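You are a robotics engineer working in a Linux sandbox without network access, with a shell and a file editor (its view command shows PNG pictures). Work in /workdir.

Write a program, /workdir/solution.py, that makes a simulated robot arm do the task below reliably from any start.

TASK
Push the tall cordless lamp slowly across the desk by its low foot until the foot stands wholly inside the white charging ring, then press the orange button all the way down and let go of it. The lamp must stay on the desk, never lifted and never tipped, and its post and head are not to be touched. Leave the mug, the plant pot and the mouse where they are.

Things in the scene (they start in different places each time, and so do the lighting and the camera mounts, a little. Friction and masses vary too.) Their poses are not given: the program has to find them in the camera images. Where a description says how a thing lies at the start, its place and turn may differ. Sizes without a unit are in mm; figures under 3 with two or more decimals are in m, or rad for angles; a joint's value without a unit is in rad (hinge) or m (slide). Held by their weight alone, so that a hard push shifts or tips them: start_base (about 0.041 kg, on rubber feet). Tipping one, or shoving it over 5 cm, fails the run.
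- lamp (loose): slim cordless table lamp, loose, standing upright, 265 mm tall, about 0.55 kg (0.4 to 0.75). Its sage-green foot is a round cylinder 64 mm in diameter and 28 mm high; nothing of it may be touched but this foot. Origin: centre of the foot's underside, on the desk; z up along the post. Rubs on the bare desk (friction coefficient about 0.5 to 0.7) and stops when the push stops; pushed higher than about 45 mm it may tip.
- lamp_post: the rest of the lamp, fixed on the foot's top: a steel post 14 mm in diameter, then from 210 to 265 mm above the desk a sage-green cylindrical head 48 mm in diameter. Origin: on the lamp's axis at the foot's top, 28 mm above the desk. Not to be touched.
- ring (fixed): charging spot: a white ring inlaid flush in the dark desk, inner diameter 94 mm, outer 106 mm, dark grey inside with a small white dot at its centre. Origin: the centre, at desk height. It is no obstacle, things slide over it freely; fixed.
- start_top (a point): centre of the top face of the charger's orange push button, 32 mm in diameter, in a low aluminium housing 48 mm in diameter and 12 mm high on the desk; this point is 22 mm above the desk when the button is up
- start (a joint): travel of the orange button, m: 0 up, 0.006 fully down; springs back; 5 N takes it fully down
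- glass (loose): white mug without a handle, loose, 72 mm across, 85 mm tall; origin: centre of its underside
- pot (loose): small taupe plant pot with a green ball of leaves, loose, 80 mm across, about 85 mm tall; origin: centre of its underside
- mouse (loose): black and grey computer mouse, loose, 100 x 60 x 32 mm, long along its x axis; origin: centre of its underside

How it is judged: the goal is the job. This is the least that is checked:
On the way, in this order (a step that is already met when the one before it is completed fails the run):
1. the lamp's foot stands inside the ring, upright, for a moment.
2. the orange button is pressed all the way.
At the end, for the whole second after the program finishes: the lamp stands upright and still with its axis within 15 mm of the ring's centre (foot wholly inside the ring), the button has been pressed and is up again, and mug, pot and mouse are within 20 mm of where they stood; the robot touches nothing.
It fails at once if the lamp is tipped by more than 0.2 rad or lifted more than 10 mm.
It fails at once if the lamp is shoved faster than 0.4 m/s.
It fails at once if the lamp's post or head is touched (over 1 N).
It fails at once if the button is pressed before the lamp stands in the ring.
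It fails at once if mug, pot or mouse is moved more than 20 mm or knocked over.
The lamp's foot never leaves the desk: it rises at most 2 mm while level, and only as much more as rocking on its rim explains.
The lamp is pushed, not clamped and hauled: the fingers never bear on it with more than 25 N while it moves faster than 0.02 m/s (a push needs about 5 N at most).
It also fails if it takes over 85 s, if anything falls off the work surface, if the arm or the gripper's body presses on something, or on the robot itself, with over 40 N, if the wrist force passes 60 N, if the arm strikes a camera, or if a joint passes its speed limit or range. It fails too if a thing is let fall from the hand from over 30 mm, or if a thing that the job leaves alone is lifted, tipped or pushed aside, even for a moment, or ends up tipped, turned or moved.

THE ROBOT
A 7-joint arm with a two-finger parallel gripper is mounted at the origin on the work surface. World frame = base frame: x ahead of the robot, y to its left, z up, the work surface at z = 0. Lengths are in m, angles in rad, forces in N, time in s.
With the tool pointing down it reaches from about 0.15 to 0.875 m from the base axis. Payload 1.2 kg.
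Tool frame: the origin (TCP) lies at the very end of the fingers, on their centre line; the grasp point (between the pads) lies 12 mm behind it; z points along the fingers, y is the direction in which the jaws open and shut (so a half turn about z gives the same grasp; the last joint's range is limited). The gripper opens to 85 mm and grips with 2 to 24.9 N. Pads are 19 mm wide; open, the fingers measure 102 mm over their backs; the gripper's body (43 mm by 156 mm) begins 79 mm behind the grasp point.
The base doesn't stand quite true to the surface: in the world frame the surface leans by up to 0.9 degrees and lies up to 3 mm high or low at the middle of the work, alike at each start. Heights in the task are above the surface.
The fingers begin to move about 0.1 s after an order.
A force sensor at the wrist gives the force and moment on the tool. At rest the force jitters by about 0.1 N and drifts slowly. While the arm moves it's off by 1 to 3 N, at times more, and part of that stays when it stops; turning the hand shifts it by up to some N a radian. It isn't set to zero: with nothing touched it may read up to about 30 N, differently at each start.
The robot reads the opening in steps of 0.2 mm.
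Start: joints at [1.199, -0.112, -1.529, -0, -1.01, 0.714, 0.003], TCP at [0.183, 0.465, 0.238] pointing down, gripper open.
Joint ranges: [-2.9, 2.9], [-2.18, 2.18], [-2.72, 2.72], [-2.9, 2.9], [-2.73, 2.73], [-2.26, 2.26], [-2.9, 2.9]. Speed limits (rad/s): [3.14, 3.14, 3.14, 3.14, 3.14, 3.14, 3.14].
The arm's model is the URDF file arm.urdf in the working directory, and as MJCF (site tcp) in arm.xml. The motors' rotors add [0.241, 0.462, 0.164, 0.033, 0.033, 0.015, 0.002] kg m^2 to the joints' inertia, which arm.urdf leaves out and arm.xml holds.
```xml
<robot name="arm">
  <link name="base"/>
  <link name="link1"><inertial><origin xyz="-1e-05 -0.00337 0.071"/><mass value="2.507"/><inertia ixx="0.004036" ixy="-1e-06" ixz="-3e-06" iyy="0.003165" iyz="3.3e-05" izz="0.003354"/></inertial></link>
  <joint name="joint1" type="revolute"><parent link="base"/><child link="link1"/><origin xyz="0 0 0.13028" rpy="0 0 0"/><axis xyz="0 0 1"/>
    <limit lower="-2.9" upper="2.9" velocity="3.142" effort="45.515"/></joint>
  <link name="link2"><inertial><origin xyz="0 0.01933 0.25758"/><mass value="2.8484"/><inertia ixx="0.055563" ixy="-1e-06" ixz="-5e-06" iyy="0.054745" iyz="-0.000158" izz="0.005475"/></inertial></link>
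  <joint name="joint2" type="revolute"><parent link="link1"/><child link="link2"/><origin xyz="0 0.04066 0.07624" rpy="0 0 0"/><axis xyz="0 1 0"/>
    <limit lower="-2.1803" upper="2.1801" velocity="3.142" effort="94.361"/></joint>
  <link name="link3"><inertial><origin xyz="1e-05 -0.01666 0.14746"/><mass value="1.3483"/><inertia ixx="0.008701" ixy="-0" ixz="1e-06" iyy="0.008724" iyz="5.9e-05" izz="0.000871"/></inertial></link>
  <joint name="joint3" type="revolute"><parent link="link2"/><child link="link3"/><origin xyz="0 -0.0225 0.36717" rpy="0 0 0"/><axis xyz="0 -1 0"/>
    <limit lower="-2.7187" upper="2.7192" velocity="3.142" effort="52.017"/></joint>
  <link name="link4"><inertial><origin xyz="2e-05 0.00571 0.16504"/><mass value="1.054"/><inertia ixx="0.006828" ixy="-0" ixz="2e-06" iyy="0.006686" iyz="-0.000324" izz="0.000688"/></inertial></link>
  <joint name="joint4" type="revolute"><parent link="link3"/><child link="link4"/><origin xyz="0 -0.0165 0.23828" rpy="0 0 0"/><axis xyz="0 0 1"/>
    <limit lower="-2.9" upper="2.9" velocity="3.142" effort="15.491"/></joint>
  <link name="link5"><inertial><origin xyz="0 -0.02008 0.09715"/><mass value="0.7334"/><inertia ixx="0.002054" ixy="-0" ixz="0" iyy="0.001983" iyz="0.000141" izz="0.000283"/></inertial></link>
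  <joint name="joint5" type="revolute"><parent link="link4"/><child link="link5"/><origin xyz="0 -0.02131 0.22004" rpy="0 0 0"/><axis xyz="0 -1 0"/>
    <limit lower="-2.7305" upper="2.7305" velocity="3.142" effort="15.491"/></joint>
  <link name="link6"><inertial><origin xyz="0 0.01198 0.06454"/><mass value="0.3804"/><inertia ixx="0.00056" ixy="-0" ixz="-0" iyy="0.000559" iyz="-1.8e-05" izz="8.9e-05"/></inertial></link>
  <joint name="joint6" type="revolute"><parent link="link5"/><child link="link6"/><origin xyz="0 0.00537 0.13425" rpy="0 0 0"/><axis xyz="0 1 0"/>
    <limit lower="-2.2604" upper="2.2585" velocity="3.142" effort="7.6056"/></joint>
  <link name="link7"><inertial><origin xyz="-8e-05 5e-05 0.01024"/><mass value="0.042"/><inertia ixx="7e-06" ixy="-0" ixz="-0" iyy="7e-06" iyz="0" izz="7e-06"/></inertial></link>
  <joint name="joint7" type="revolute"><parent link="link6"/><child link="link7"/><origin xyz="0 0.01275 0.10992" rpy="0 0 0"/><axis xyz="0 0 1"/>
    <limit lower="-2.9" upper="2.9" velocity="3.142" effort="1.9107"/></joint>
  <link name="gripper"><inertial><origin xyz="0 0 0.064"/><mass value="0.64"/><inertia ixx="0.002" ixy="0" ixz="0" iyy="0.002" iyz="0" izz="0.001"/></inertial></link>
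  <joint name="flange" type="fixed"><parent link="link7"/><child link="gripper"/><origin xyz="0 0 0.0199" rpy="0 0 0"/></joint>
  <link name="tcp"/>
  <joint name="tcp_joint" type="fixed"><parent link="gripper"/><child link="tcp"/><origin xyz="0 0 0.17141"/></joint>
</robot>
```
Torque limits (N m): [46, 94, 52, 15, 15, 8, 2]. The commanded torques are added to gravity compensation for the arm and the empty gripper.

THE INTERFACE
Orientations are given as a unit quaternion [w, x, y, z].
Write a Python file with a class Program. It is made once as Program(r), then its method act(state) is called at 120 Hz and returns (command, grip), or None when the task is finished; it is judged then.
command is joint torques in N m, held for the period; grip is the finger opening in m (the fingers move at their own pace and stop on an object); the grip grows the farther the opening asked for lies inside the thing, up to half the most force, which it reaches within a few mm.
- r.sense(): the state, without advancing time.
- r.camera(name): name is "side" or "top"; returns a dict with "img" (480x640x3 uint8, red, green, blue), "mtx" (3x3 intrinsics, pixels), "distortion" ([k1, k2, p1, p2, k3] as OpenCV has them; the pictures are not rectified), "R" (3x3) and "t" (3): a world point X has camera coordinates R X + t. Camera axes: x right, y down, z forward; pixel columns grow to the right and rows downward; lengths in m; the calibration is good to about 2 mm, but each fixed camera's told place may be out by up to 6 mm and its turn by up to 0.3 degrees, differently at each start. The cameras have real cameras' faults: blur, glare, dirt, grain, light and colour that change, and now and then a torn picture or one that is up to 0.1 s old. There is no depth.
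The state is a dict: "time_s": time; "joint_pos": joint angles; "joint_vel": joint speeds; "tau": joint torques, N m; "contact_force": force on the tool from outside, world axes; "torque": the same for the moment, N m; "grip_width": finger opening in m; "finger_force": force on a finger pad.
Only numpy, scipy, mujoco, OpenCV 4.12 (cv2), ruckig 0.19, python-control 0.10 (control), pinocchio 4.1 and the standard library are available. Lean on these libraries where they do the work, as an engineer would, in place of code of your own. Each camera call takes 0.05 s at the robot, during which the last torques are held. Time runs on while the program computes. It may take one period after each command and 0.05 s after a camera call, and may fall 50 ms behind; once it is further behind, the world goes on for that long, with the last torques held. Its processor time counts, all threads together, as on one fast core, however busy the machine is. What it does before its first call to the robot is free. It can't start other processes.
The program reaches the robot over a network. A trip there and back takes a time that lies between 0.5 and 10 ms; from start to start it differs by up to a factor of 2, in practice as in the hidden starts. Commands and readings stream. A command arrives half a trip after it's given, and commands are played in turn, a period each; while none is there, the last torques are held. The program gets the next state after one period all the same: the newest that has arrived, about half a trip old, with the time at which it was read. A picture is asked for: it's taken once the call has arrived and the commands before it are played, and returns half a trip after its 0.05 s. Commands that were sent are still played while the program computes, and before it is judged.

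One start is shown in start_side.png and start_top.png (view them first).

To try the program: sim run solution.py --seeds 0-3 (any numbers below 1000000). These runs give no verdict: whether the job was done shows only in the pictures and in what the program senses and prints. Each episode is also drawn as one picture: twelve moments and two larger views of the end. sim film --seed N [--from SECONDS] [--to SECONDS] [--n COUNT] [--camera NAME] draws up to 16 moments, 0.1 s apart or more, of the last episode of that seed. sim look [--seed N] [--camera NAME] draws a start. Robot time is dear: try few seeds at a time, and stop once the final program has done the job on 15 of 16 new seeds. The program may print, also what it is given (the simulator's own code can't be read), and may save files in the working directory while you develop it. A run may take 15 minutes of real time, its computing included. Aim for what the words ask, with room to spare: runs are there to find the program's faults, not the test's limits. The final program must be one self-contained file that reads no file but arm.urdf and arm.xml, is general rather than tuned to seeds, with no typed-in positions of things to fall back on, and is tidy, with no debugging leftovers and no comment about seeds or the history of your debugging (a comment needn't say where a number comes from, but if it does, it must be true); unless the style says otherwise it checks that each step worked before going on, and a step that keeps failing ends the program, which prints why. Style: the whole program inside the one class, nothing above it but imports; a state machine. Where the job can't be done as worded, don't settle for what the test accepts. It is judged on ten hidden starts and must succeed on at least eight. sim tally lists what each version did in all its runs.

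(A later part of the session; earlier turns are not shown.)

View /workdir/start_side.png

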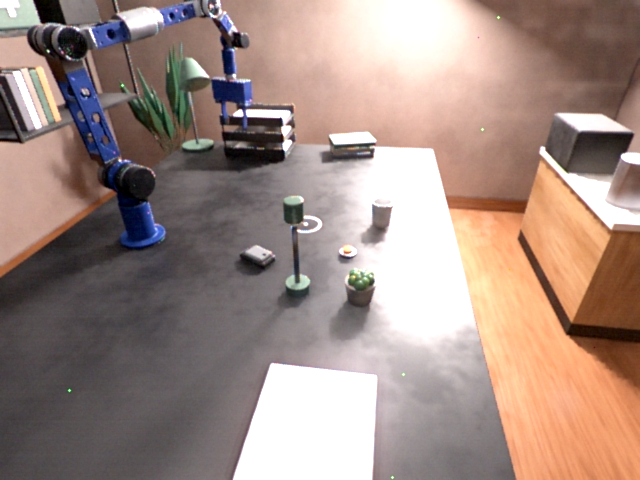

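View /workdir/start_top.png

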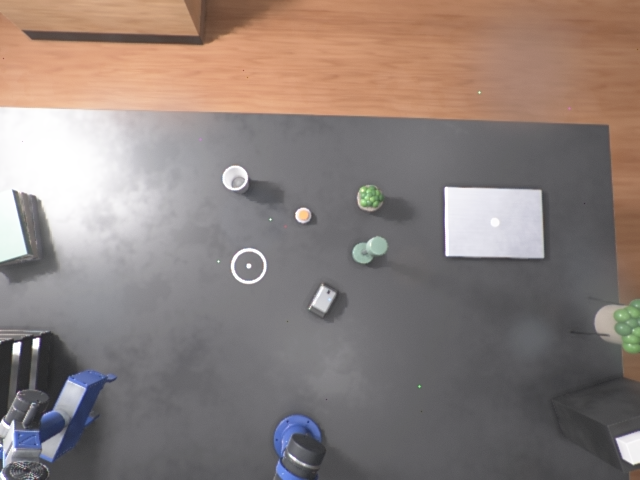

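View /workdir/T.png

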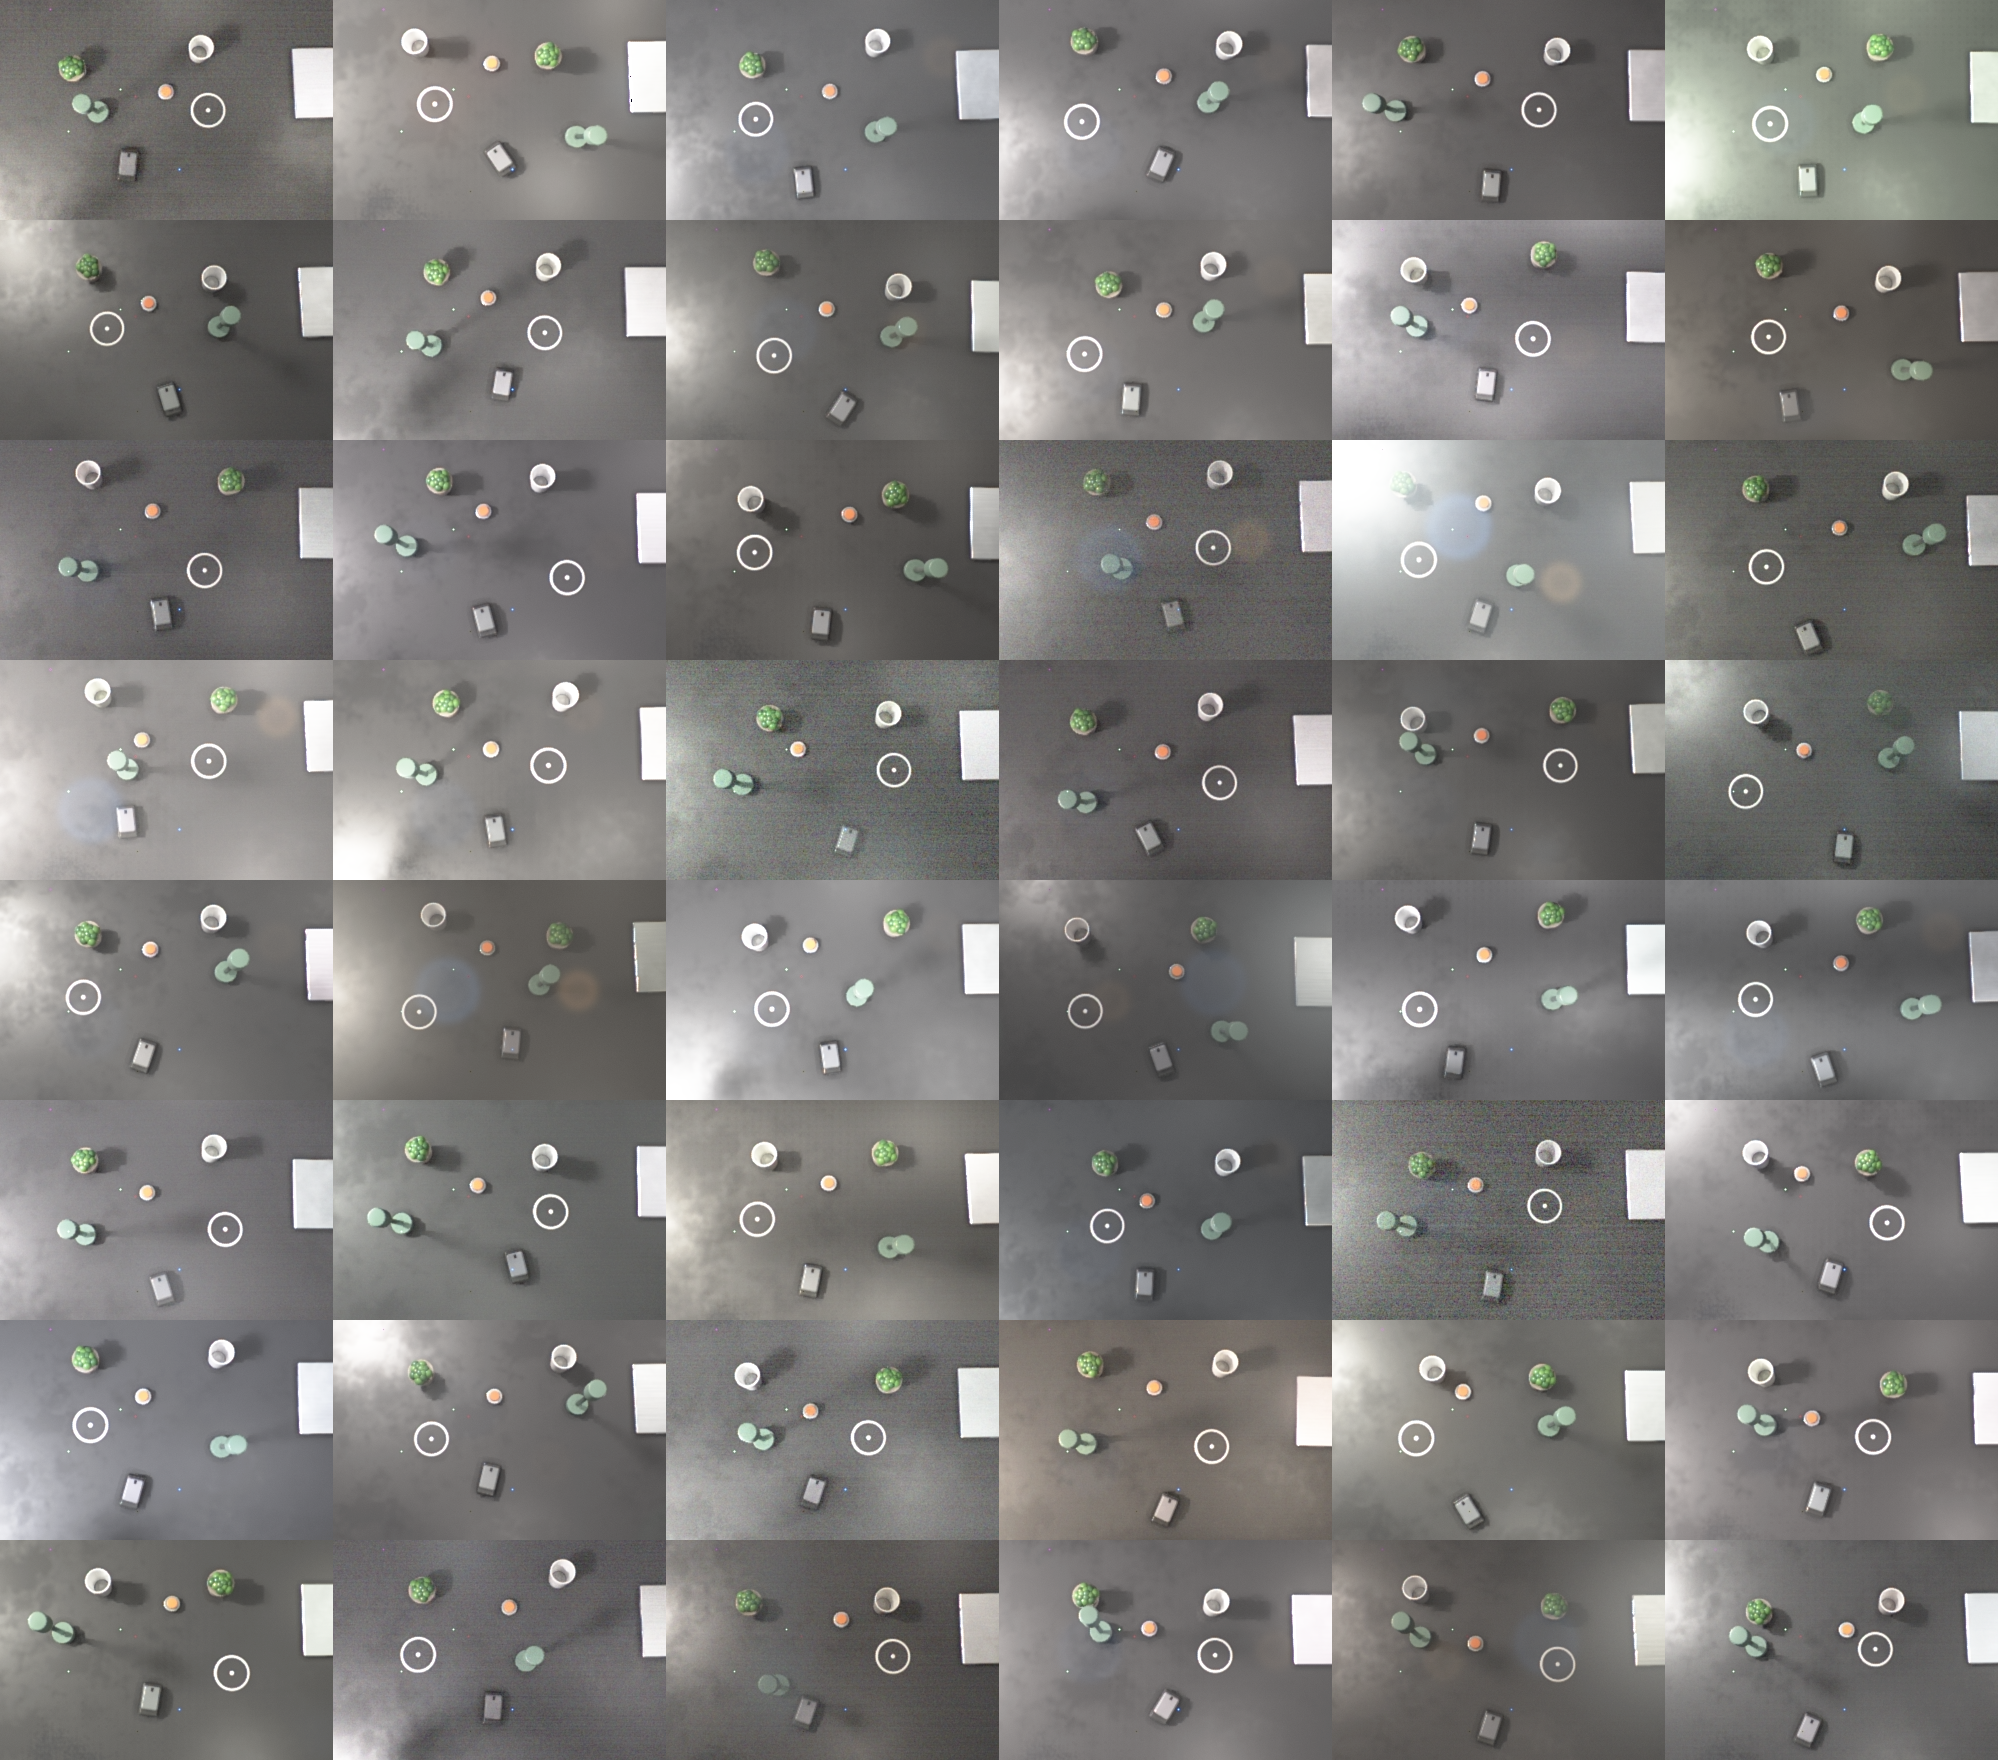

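```bash
cd /workdir; cat > solution.py <<'E'
import cv2
import mujoco
import numpy as np
from ruckig import InputParameter, Ruckig, Trajectory
from scipy.interpolate import CubicSpline
from scipy.spatial.transform import Rotation


class Program:
    """Pushes the lamp into the charging ring, then presses the charger's button.

    The half-open fingertips form a cradle behind the lamp's foot, with the hand leaning
    away from the post. The top camera finds things by their outlines; the desk's height
    is found by touch. Each state is a generator that yields once per control period and
    returns the name of the next state.

    A pose is (x, y, z, heading, lean): the TCP's place, the compass direction the cradle
    faces, and how far the hand leans back from it.
    """

    class Failure(Exception):
        """A step cannot be completed."""

    DT = 1 / 120

    # Things: (radius, height).
    FOOT = (0.032, 0.028)
    HEAD = (0.024, 0.265)
    BUTTON = (0.016, 0.022)
    HOUSING = (0.024, 0.012)
    MUG = (0.036, 0.085)
    POT = (0.040, 0.085)
    MOUSE_SIZE = (0.100, 0.060, 0.032)
    RING_RADII = (0.047, 0.053)
    BUTTON_TRAVEL = 0.006

    # The part of the desk that is searched: x range, y range.
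    SEARCH_AREA = ((0.18, 0.92), (-0.46, 0.46))

    # ------------------------------------------------------------------ vision

    @staticmethod
    def rectify(view, xs, ys, z):
        """The picture resampled on the grid xs by ys in the level plane at height z."""
        coarse = np.meshgrid(np.linspace(xs[0], xs[-1], 25), np.linspace(ys[0], ys[-1], 25), indexing="ij")
        points = np.stack([*coarse, np.full((25, 25), z)], -1).reshape(-1, 3)
        pixels = cv2.projectPoints(points, cv2.Rodrigues(view["R"])[0], view["t"], view["mtx"], view["distortion"])[0]
        stretch = np.array([[24 / (len(ys) - 1), 0, 0], [0, 24 / (len(xs) - 1), 0]])
        return stretch
E
cat > vis.py <<'E'
import numpy as np,pickle,glob,cv2,time
cv2.setNumThreads(1)
F=sorted(glob.glob('data/cap_*'))
V=[]
for f in F:
    d=pickle.load(open(f,'rb'))['top']; v=dict(d[0]); v['img']=np.median([c['img'] for c in d],0).astype('f4'); V.append(v)
from scipy.spatial.transform import Rotation as Ro
nom=dict(V[0]); nom['R']=Ro.from_matrix([v['R'] for v in V]).mean().as_matrix(); nom['t']=-nom['R']@np.mean([-v['R'].T@v['t'] for v in V],0)
for s in range(3,51): V.append(dict(nom,img=cv2.imread('pics/look_%d.png'%s)[...,::-1].astype('f4')))
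pickle.dump(V,open('data/views.pkl','wb'))
L=[]
for i in (11,9,0,7):
  v=V[i]; L.append(cv2.resize(v['img'][150:330,180:440],None,fx=3.8,fy=3.8,interpolation=cv2.INTER_CUBIC))
cv2.imwrite('T.png',np.vstack([np.hstack(L[:2]),np.hstack(L[2:])])[...,::-1])
for f in F:
    d=pickle.load(open(f,'rb'))['top']; print([c['img'][150:330,180:440].mean((0,1)).round() for c in d])
E
python vis.py
```

View /workdir/T.png

```text
[array([129., 133., 136.]), array([129., 133., 136.]), array([129., 133., 136.])]
[array([107., 106., 101.]), array([108., 106., 101.]), array([107., 105., 101.])]
[array([126., 125., 125.]), array([126., 125., 125.]), array([126., 125., 125.])]
[array([128., 128., 129.]), array([128., 128., 129.]), array([128., 128., 129.])]
[array([115., 114., 109.]), array([115., 113., 109.]), array([115., 113., 109.])]
[array([135., 142., 153.]), array([135., 142., 153.]), array([135., 142., 153.])]
[array([117., 114., 114.]), array([117., 114., 114.]), array([117., 114., 115.])]
[array([119., 117., 113.]), array([119., 117., 113.]), array([119., 117., 113.])]
[array([96., 94., 93.]), array([98., 95., 94.]), array([96., 94., 93.])]
[array([174., 173., 170.]), array([175., 172., 169.]), array([174., 172., 169.])]
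[array([134., 132., 135.]), array([134., 132., 135.]), array([134., 132., 135.])]
[array([196., 198., 195.]), array([190., 192., 189.]), array([196., 198., 195.])]
[ WARN:0@2.089] global loadsave.cpp:1063 imwrite_ Unsupported depth image for selected encoder is fallbacked to CV_8U.
```

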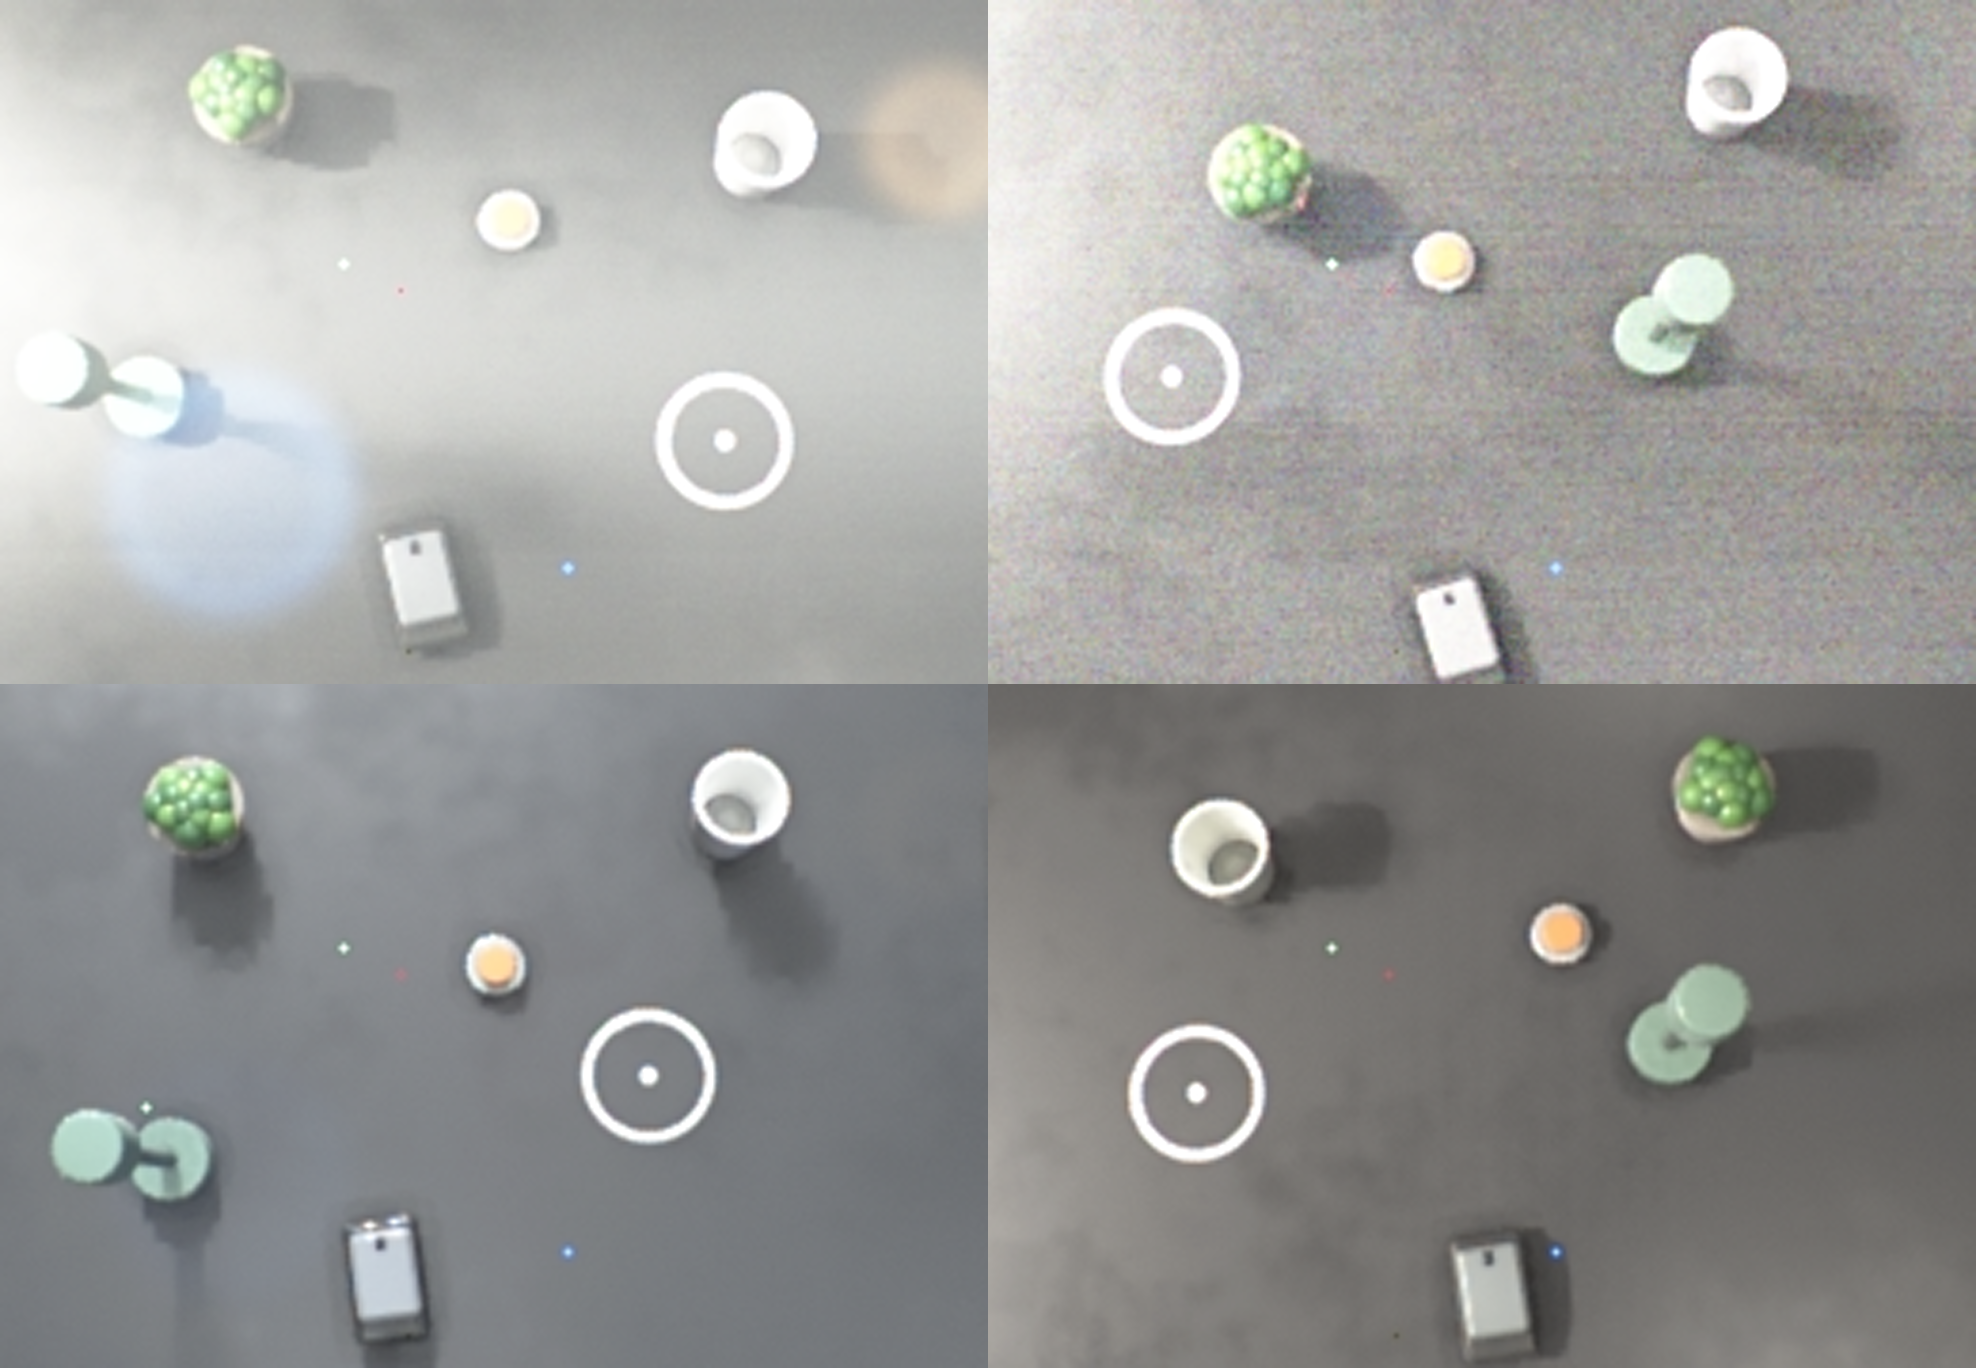

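```bash
cd /workdir; cat > solution.py <<'E'
import cv2
import mujoco
import numpy as np
from ruckig import InputParameter, Ruckig, Trajectory
from scipy.interpolate import CubicSpline
from scipy.spatial.transform import Rotation


class Program:
    """Pushes the lamp into the charging ring, then presses the charger's button.

    The half-open fingertips form a cradle behind the lamp's foot, with the hand leaning
    away from the post. The top camera finds things by their outlines; the desk's height
    is found by touch. Each state is a generator that yields once per control period and
    returns the name of the next state.

    A pose is (x, y, z, yaw, lean): the TCP's place, the turn of the hand about the
    vertical, and how far the fingers point from straight down towards that yaw.
    """

    class Failure(Exception):
        """A step cannot be completed."""

    DT = 1 / 120

    # Round things: (radius, height of the top).
    FOOT = (0.032, 0.028)
    POST = (0.007, 0.210)
    HEAD = (0.024, 0.265)
    BUTTON = (0.016, 0.022)
    HOUSING = (0.024, 0.012)
    MUG = (0.036, 0.085)
    POT = (0.040, 0.085)
    MOUSE = (0.060, 0.032)
    RING_RADII = (0.047, 0.053)
    MOUSE_BACK = (0.070, 0.046)  # length and width of the grey panel
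    BUTTON_TRAVEL = 0.006

    # Pictures.
    SEARCH_AREA = np.array([[0.18, -0.44], [0.92, 0.44]])
    COARSE, FINE = 0.003, 0.001  # grid steps
    BRIGHT = (0.3, 0.4, 0.3)  # mixes of red, green and blue
    SAGE = (-0.7, 1.7, 0.0)
    LEAF = (-0.5, 1.0, -0.5)
    ORANGE = (1.0, 0.0, -1.0)

    # ------------------------------------------------------------------ pictures

    @staticmethod
    def plane(view, mix, area, step, z):
        """One colour mix of the picture, resampled over an area of the level plane at height z."""
        rotation, shift = view["R"], view["t"]
        corner = rotation @ [*area[0], z] + shift
        homography = view["mtx"] @ np.column_stack([rotation[:, 1] * step, rotation[:, 0] * step, corner])
        rows, columns = np.round((area[1] - area[0]) / step).astype(int) + 1
        return cv2.warpPerspective(cv2.transform(view["img"], np.float32([mix])), homography, (columns, rows),
                                   flags=cv2.INTER_LINEAR | cv2.WARP_INVERSE_MAP, borderMode=cv2.BORDER_REPLICATE)

    def edges(self, view, mix, area, step, z):
        """Brightness slopes along x and y, scaled so that any clear edge has about unit length."""
        image = cv2.GaussianBlur(self.plane(view, mix, area, step, z), (0, 0), 0.002 / step)
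        slope = np.array(np.gradient(image))
        size = np.hypot(*slope)
        floor = 3 * np.median(size[::3, ::3]) + 100 * step
        nearby = cv2.dilate(size, np.ones((2 * round(0.004 / step) + 1,) * 2, np.uint8))
        return slope / np.hypot(nearby, floor)

    @staticmethod
    def match(edges, points, normals, step):
        """For each grid place, how well an outline that is brighter inside fits there (at most 1)."""
        half = int(np.abs(points).max() / step) + 2
        cells = points / step + half
        low = np.floor(cells).astype(int)
        kernels = np.zeros((2 * half + 1, 2 * half + 1, 2), np.float32)
        for corner in np.ndindex(2, 2):
            share = np.prod(1 - np.abs(cells - low - corner), axis=1, keepdims=True)
            np.add.at(kernels, tuple((low + corner).T), -normals * share / len(points))
        return sum(cv2.filter2D(edges[i], -1, kernels[..., i], borderType=cv2.BORDER_CONSTANT) for i in range(2))

    def match_circle(self, edges, radius, step):
        normals = self.direction(np.linspace(0, 2 * np.pi, 180, endpoint=False))
        return self.match(edges, radius * normals, normals, step)

    def match_top(self, view, mix, thing, area, step):
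        """How well the top rim of a round thing fits at each place."""
        radius, height = thing
        return self.match_circle(self.edges(view, mix, area, step, height), radius, step)

    def match_colour(self, view, mix, thing, area, step):
        """How far a disc of the thing's size stands out from its surroundings in a colour."""
        radius, height = thing
        image = self.plane(view, mix, area, step, height)
        inner, outer = (cv2.GaussianBlur(image, (0, 0), scale * radius / step) for scale in (0.5, 1.0))
        return np.tanh((inner - outer) / 8)

    def match_ring(self, view, area, step):
        edges = self.edges(view, self.BRIGHT, area, step, 0.0)
        inner, outer = self.RING_RADII
        return (self.match_circle(edges, outer + 0.001, step) - self.match_circle(edges, inner - 0.001, step)) / 2

    def match_button(self, view, area, step):
        return (self.match_top(view, self.ORANGE, self.BUTTON, area, step)
                + self.match_top(view, self.BRIGHT, self.HOUSING, area, step)) / 2

    def match_mouse(self, edges, turn, step):
        along = np.linspace(-0.8, 0.8, 20)[:, None]
        sides = np.array([[1, 0], [0, 1], [-1, 0], [0, -1]])
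        points = np.vstack([side + along * side[::-1] for side in sides]) * self.MOUSE_BACK / 2
        axes = self.direction(np.array([turn, turn + np.pi / 2]))
        return self.match(edges, points @ axes, np.repeat(sides, len(along), 0) @ axes, step)

    @staticmethod
    def distances(shape, area, step, place):
        """Each grid place's distance from a place."""
        return np.hypot((area[0, 0] - place[0] + step * np.arange(shape[0]))[:, None],
                        area[0, 1] - place[1] + step * np.arange(shape[1]))

    def peak(self, name, score, area, step, least, near=None, within=None):
        """The best place in a score map, optionally close to a given place."""
        if near is not None:
            score = np.where(self.distances(score.shape, area, step, near) < within, score, -1)
        cell = np.unravel_index(score.argmax(), score.shape)
        self.scores[name] = float(score[cell])
        if score[cell] < least:
            raise self.Failure(f"cannot see the {name}")
        return area[0] + step * np.array(cell)

    @staticmethod
    def around(place, reach):
        return np.array([place - reach, place + reach])

    @staticmethod
    def direction(angle):
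        return np.stack([np.cos(angle), np.sin(angle)], -1)

    def find_foot(self, view, guess, within):
        """The foot's centre, from the part of its rim that the head does not hide."""
        area, step = self.around(guess, within + 0.045), self.FINE
        heads = self.match_top(view, self.SAGE, self.HEAD, area, step)
        yield
        edges = self.edges(view, self.SAGE, area, step, self.FOOT[1])
        feet = self.match_circle(edges, self.FOOT[0], step)
        both = (feet + cv2.dilate(heads, np.ones((7, 7), np.uint8))) / 2
        lamp = self.peak("lamp", both, area, step, 0.3, guess, within)
        yield
        head = self.peak("lamp's head", heads, area, step, 0.2, lamp, 0.008)
        eye = -view["R"].T @ view["t"]
        for height in (self.POST[1], self.HEAD[1]):
            scale = (eye[2] - self.FOOT[1]) / (eye[2] - height)
            centre = eye[:2] + scale * (head - eye[:2])
            edges[:, self.distances(feet.shape, area, step, centre) < scale * self.HEAD[0] + 0.003] = 0
        return self.peak("lamp's foot", self.match_circle(edges, self.FOOT[0], step), area, step, 0.12, lamp, 0.008)

    def find_things(self, view):
        """Every thing's place on the desk, as the camera has it."""
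        area, step = self.SEARCH_AREA, self.COARSE
        found = {}

        def pick(name, score, least, spacing):
            for other in found.values():
                score[self.distances(score.shape, area, step, other) < spacing] = -1
            found[name] = self.peak(name, score, area, step, least)

        pick("ring", self.match_ring(view, area, step), 0.3, 0.0)
        yield
        score = self.match_button(view, area, step)
        yield
        pick("button", 0.7 * score + 0.3 * self.match_colour(view, self.ORANGE, self.BUTTON, area, step), 0.4, 0.05)
        yield
        score = cv2.dilate(self.match_top(view, self.SAGE, self.HEAD, area, step), np.ones((3, 3), np.uint8))
        yield
        pick("lamp", (score + self.match_top(view, self.SAGE, self.FOOT, area, step)) / 2, 0.3, 0.05)
        yield
        pick("pot", self.match_colour(view, self.LEAF, (self.POT[0], 0.8 * self.POT[1]), area, step), 0.2, 0.07)
        yield
        pick("mug", self.match_top(view, self.BRIGHT, self.MUG, area, step), 0.35, 0.07)
        yield
        edges = self.edges(view, self.BRIGHT, area, step, self.MOUSE[1])
        score = np.zeros_like(score)
        for turn in np.linspace(0, np.pi, 18, endpoint=False):
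            score = np.maximum(score, self.match_mouse(edges, turn, step))
            yield
        pick("mouse", score, 0.3, 0.075)

        for name, matcher in (("ring", self.match_ring), ("button", self.match_button)):
            close = self.around(found[name], 0.07)
            found[name] = self.peak(name, matcher(view, close, self.FINE), close, self.FINE, 0.3, found[name], 0.008)
            yield
        found["lamp"] = yield from self.find_foot(view, found["lamp"], 0.012)
        return found
E
cat > tv.py <<'E'
import numpy as np,pickle,cv2,time,sys
from solution import Program
cv2.setNumThreads(1)
V=pickle.load(open('data/views.pkl','rb'))
p=Program.__new__(Program)
sec={}
op=p.peak
def peak(name,score,area,step,least,near=None,within=None):
    r=op(name,score,area,step,-1,near,within)
    sc=score[np.unravel_index(score.argmax(),score.shape)] if near is None else score[tuple(np.round((r-area[0])/step).astype(int))]
    s2=np.where(p.distances(score.shape,area,step,r)>0.045,score,-1).max() if near is None else 0
    sec.setdefault(name+('' if near is None else '*'),[]).append((sc,s2)); return r
p.peak=peak
L=[];A=[];tm=0
for v in V:
    p.scores={}
    v=dict(v,img=cv2.undistort(v['img'],v['mtx'],v['distortion']))
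    g=p.find_things(v)
    while 1:
        t=time.process_time()
        try: next(g)
        except StopIteration as e: f=e.value;break
        tm=max(tm,time.process_time()-t)
    A.append(f)
    im=cv2.resize(v['img'].clip(0,255).astype('u1'),None,fx=2,fy=2)
    for n,(r,z) in dict(ring=(.05,0),button=p.BUTTON,lamp=p.FOOT,pot=(.04,.07),mug=p.MUG,mouse=p.MOUSE).items():
        P=np.c_[f[n]+r*p.direction(np.linspace(0,6.28,30)),np.full(30,z)]@v['R'].T+v['t']; uv=(P@v['mtx'].T); uv=uv[:,:2]/uv[:,2:]*2+.5
        cv2.polylines(im,[(uv*16).astype('i4')],1,dict(ring=(0,0,255),button=(0,0,0),lamp=(255,0,0),pot=(255,0,255),mug=(0,255,255),mouse=(255,255,0))[n],1,cv2.LINE_AA,4)
    L.append(cv2.resize(im[290:690,360:900],(333,246),interpolation=cv2.INTER_AREA))
print(tm)
for n,s in sec.items():
    s=np.array(s); print(n,'min',s[:,0].min().round(2),s[:,0].argmin(),'med',np.median(s[:,0]).round(2),'2nd max',s[:,1].max().round(2),'margin',(s[:,0]-s[:,1]).min().round(2),(s[:,0]-s[:,1]).argmin())
for n in A[0]: a=np.array([f[n] for f in A]); print(n,a.min(0),a.max(0))
pickle.dump(A,open('data/layouts.pkl','wb'))
cv2.imwrite('T.png',np.vstack([np.hstack(L[i:i+6]) for i in range(0,60,6)])[...,::-1])
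E
python tv.py
```

View /workdir/T.png

```text
0.049212279999999
ring min 0.71 9 med 0.85 2nd max 0.23 margin 0.52 11
button min 0.87 11 med 0.93 2nd max 0.64 margin 0.29 38
lamp min 0.61 56 med 0.71 2nd max 0.48 margin 0.2 47
pot min 0.59 28 med 0.99 2nd max 0.79 margin 0.2 54
mug min 0.5 31 med 0.76 2nd max 0.54 margin 0.12 31
mouse min 0.76 32 med 0.83 2nd max 0.57 margin 0.26 54
ring* min 0.64 9 med 0.91 2nd max 0.0 margin 0.64 9
button* min 0.81 9 med 0.93 2nd max 0.0 margin 0.81 9
lamp* min 0.6 40 med 0.71 2nd max 0.0 margin 0.6 40
lamp's head* min 0.65 6 med 0.78 2nd max 0.0 margin 0.65 6
lamp's foot* min 0.49 56 med 0.65 2nd max 0.0 margin 0.49 56
ring [ 0.505 -0.245] [0.617 0.235]
button [ 0.607 -0.088] [0.732 0.073]
lamp [ 0.453 -0.285] [0.666 0.279]
pot [ 0.699 -0.233] [0.816 0.247]
mug [ 0.708 -0.23 ] [0.813 0.247]
mouse [ 0.33  -0.086] [0.444 0.094]
```

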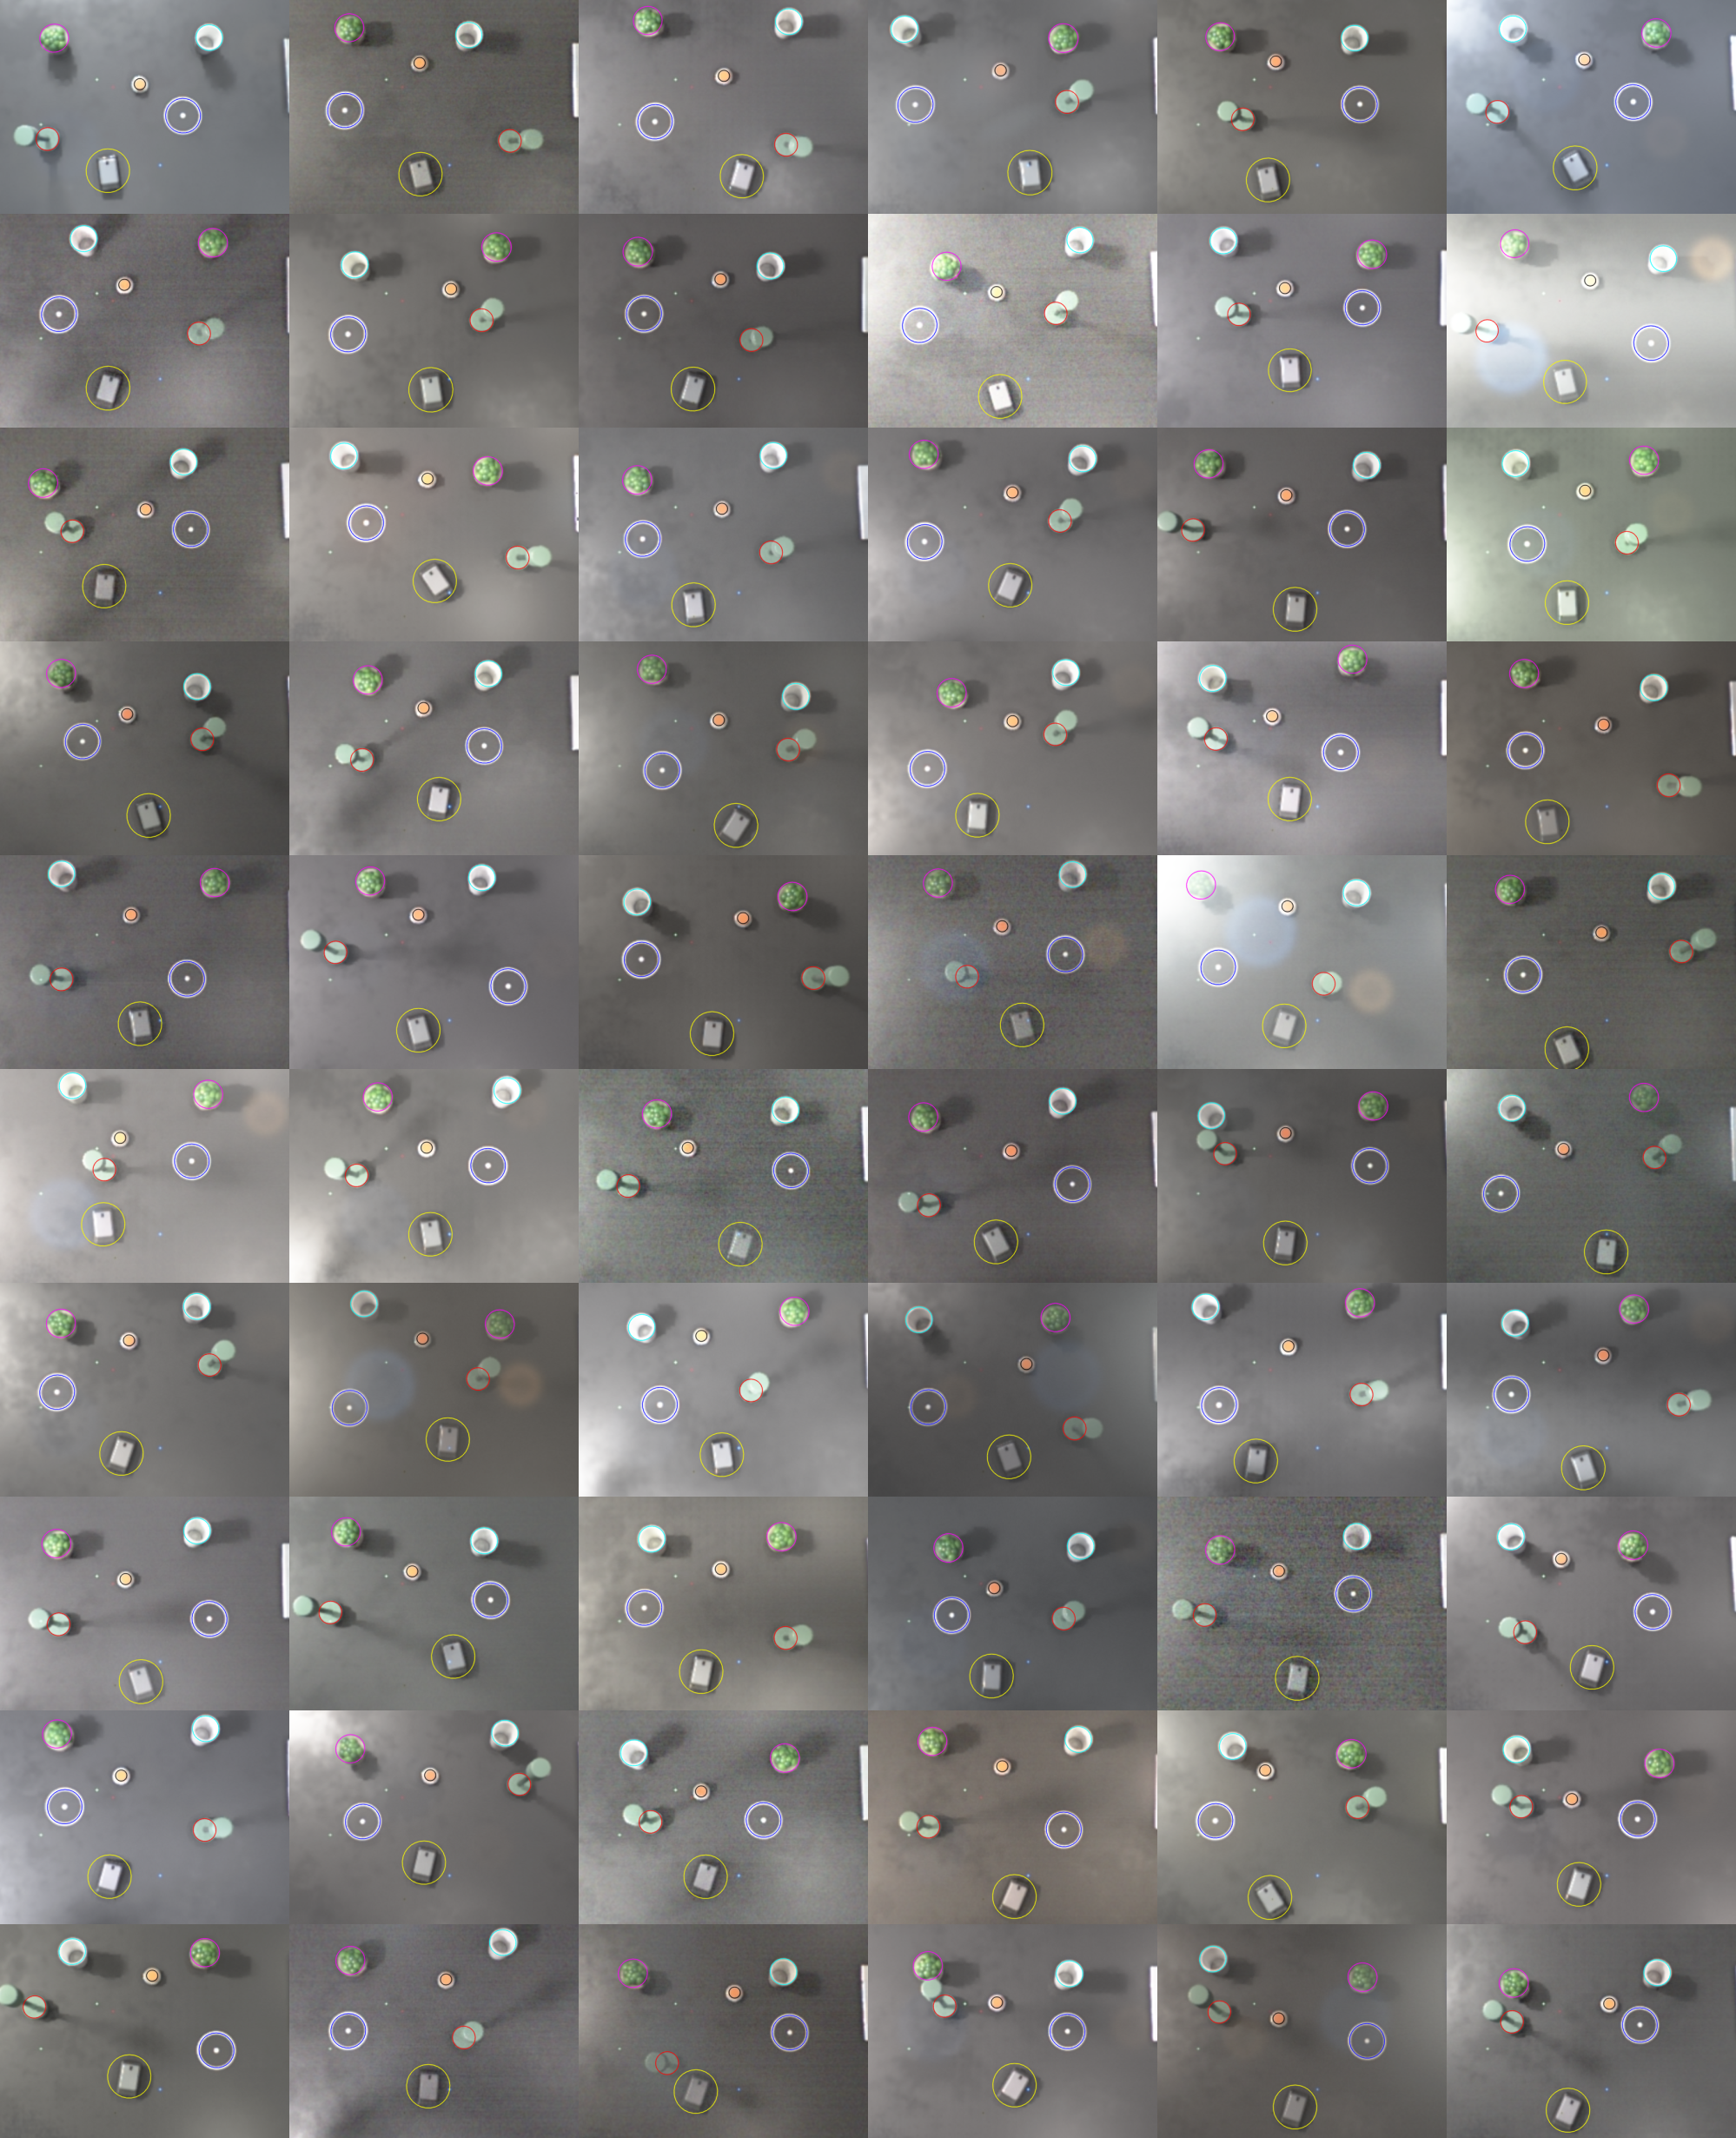

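```bash
cd /workdir; python - <<'E'
s=open('solution.py').read()
head,vis=s.split("    # ------------------------------------------------------------------ pictures\n")
head+='''    # Hand and motion.
    PAD_WIDTH = 0.019
    CRADLE_GAP = 0.038  # finger opening while pushing
    PUSH_LEAN = 0.42
    TRAVEL_HEIGHT = 0.33
    TORQUE_LIMITS = np.array([45, 94, 52, 15, 15, 7.5, 1.9])
    FRICTION = np.zeros(7)
    KP, KD, KI = 320.0, 28.0, 1500.0

    def __init__(self, r):
        cv2.setNumThreads(1)
        self.robot = r
        self.model = mujoco.MjModel.from_xml_path("arm.xml")
        self.model.opt.gravity[:] = 0  # the robot compensates for gravity itself
        self.data = mujoco.MjData(self.model)
        self.scores = {}
        self.q_ref = None
        self.v_ref = np.zeros(7)
        self.a_ref = np.zeros(7)
        self.integral = np.zeros(7)
        self.forces = []
        self.grip = self.CRADLE_GAP
        self.step = self.survey()

    def act(self, state):
        self.read(state)
        previous = self.q_ref
        try:
            next(self.step)
        except StopIteration:
            return None
        speed = (self.q_ref - previous) / self.DT
        self.a_ref, self.v_ref = (speed - self.v_ref) / self.DT, speed
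        return self.torque(), self.grip

    # ------------------------------------------------------------------ arm

    def read(self, state):
        self.state = state
        self.q, self.v = np.array(state["joint_pos"]), np.array(state["joint_vel"])
        self.tcp, self.rotation, _ = self.kinematics(self.q)
        self.forces = self.forces[-59:] + [np.array(state["contact_force"])]
        if self.q_ref is None:
            self.q_ref, self.posture = self.q.copy(), self.q.copy()
            self.pose = np.array([*self.tcp, np.arctan2(-self.rotation[0, 1], self.rotation[1, 1]), 0.0])
            self.track(self.pose)

    def force(self, samples):
        return np.mean(self.forces[-samples:], axis=0)

    def kinematics(self, q):
        """The TCP's place, rotation and Jacobian."""
        self.data.qpos[:] = q
        mujoco.mj_kinematics(self.model, self.data)
        mujoco.mj_comPos(self.model, self.data)
        jacobian = np.zeros((6, 7))
        mujoco.mj_jacSite(self.model, self.data, jacobian[:3], jacobian[3:], 0)
        return self.data.site_xpos[0].copy(), self.data.site_xmat[0].reshape(3, 3).copy(), jacobian

    @staticmethod
    def orientation(poses):
        return Rotation.from_euler("ZY", np.stack([poses[..., 3], np.pi - poses[..., 4]], -1))

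    def solve(self, pose, q, rounds):
        """Joint angles near q for a pose. Joint 6 keeps its angle, which removes the spare freedom."""
        wanted = self.orientation(pose).as_matrix()
        free = [0, 1, 2, 3, 4, 6]
        q = q.copy()
        for _ in range(rounds):
            place, rotation, jacobian = self.kinematics(q)
            error = np.r_[pose[:3] - place, Rotation.from_matrix(wanted @ rotation.T).as_rotvec()]
            part = jacobian[:, free]
            q[free] += np.clip(part.T @ np.linalg.solve(part @ part.T + 1e-6 * np.eye(6), error), -0.3, 0.3)
        return q

    def track(self, pose):
        self.pose = np.array(pose)
        self.q_ref = self.solve(self.pose, self.q_ref, 2)

    def torque(self):
        """Computed torque with integral action and friction feed-forward."""
        error = self.q_ref - self.q
        self.data.qpos[:], self.data.qvel[:] = self.q, self.v_ref
        mujoco.mj_forward(self.model, self.data)
        feedback, growth = np.zeros(7), np.zeros(7)
        mujoco.mj_mulM(self.model, self.data, feedback, self.a_ref + self.KP * error + self.KD * (self.v_ref - self.v))
        mujoco.mj_mulM(self.model, self.data, growth, self.KI * self.DT * error)
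        self.integral = np.clip(self.integral + growth, -0.5 * self.TORQUE_LIMITS, 0.5 * self.TORQUE_LIMITS)
        total = feedback + self.integral + self.data.qfrc_bias + self.FRICTION * np.tanh(self.v_ref / 0.01)
        return np.clip(total, -self.TORQUE_LIMITS, self.TORQUE_LIMITS)

    def wait(self, seconds):
        for _ in range(round(seconds / self.DT)):
            yield

    def profile(self, length, speed, acceleration):
        """The distance covered at each period of a smooth move from rest to rest."""
        goal, trajectory = InputParameter(1), Trajectory(1)
        goal.current_position, goal.target_position = [0.0], [length]
        goal.max_velocity, goal.max_acceleration, goal.max_jerk = [speed], [acceleration], [4 * acceleration]
        Ruckig(1).calculate(goal, trajectory)
        for time in np.arange(self.DT, trajectory.duration + self.DT, self.DT):
            yield trajectory.at_time(min(time, trajectory.duration))[0][0]

    def move(self, goal, speed=0.3):
        """Straight to a pose."""
        start, change = self.pose, goal - self.pose
        length = max(np.linalg.norm(change[:3]), 0.25 * np.abs(change[3:]).max(), 1e-6)
        for covered in self.profile(length, speed, 2 * speed):
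            self.track(start + change * covered / length)
            yield

    def photograph(self, count):
        """An undistorted top view: the median of a few pictures, against grain and tears."""
        images = []
        for _ in range(count):
            view = self.robot.camera("top")
            images.append(view["img"])
            yield from self.wait(0.05)
        view = {key: np.array(view[key], float) for key in ("mtx", "distortion", "R", "t")}
        image = np.zeros(images[0].shape, np.float32)
        for rows in np.array_split(np.arange(len(image)), 16):
            image[rows] = np.sort([each[rows] for each in images], axis=0)[1:-1].mean(axis=0)
            yield
        view["img"] = cv2.undistort(image, view["mtx"], view["distortion"])
        yield
        return view

'''
open('solution.py','w').write(head+"    # ------------------------------------------------------------------ pictures\n"+vis)
E
cat > exp1.py <<'E'
import sys,pickle; sys.path.insert(0,'/workdir')
import numpy as np, solution
class Program(solution.Program):
    log=[]
    def act(s,st):
        o=super().act(st)
        if o is None: pickle.dump(s.log,open('data/exp.pkl','wb'))
        else: s.log.append(np.r_[st['time_s'],s.q,s.v,s.q_ref,s.v_ref,o[0],st['tau'],s.tcp,s.pose[:3],st['contact_force']])
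        return o
    def survey(s):
        yield from s.wait(.4)
        v=yield from s.photograph(5)
        f=yield from s.find_things(v); print(f,s.state['time_s'])
        p=s.pose.copy();p[2]=.33
        yield from s.move(p)
        yield from s.move(np.r_[f['ring'],.33,np.pi/2,0])
        yield from s.move(np.r_[f['ring'],.03,np.pi/2,0])
        for lean in (0,-.42,.42):
            yield from s.move(np.r_[f['ring'],.02,np.pi/2,lean],.12)
            yield from s.wait(.5); f0=s.force(20)
            for _ in s.move(np.r_[f['ring'],-.015,np.pi/2,lean],.01):
                if s.force(3)[2]-f0[2]>5: break
                yield
            print(lean,s.state['time_s'],s.tcp,s.pose)
            yield from s.move(np.r_[f['ring'],.02,np.pi/2,lean],.05)
        yield from s.move(np.r_[f['ring'],.05,np.pi/2,-.42],.1)
        yield from s.move(np.r_[f['ring']-[0,.15],.05,np.pi/2,-.42],.04)
        yield from s.wait(.5)
E
sim run exp1.py --seeds 2; python -c "import matplotlib"
```

```text
seed 2: ran (22.24 s, 0.1 s of it while the program computed)
  peaks (forces smoothed over 0.04 s; joint_speed as a share of its limit): {'wrist_N': 28.32, 'joint_speed': 1.04}
  printed:
    {'ring': array([0.567, 0.215]), 'button': array([0.706, 0.003]), 'lamp': array([ 0.486, -0.255]), 'pot': array([0.792, 0.199]), 'mug': array([ 0.774, -0.131]), 'mouse': array([ 0.39 , -0.005])} 1.4333
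    0 7.7833 [0.56509315 0.21316902 0.01960652] [0.567      0.215      0.01999979 1.57079633 0.        ]
    -0.42 9.9833 [0.5712455  0.21424472 0.01961897] [ 0.567       0.215       0.01999951  1.57079633 -0.42      ]
    0.42 13.0333 [0.56974756 0.21145919 0.01771822] [0.567      0.215      0.01999999 1.57079633 0.42      ]
seed 2 drawn, picture: /workdir/pics/film_13_2.png
1 run
```

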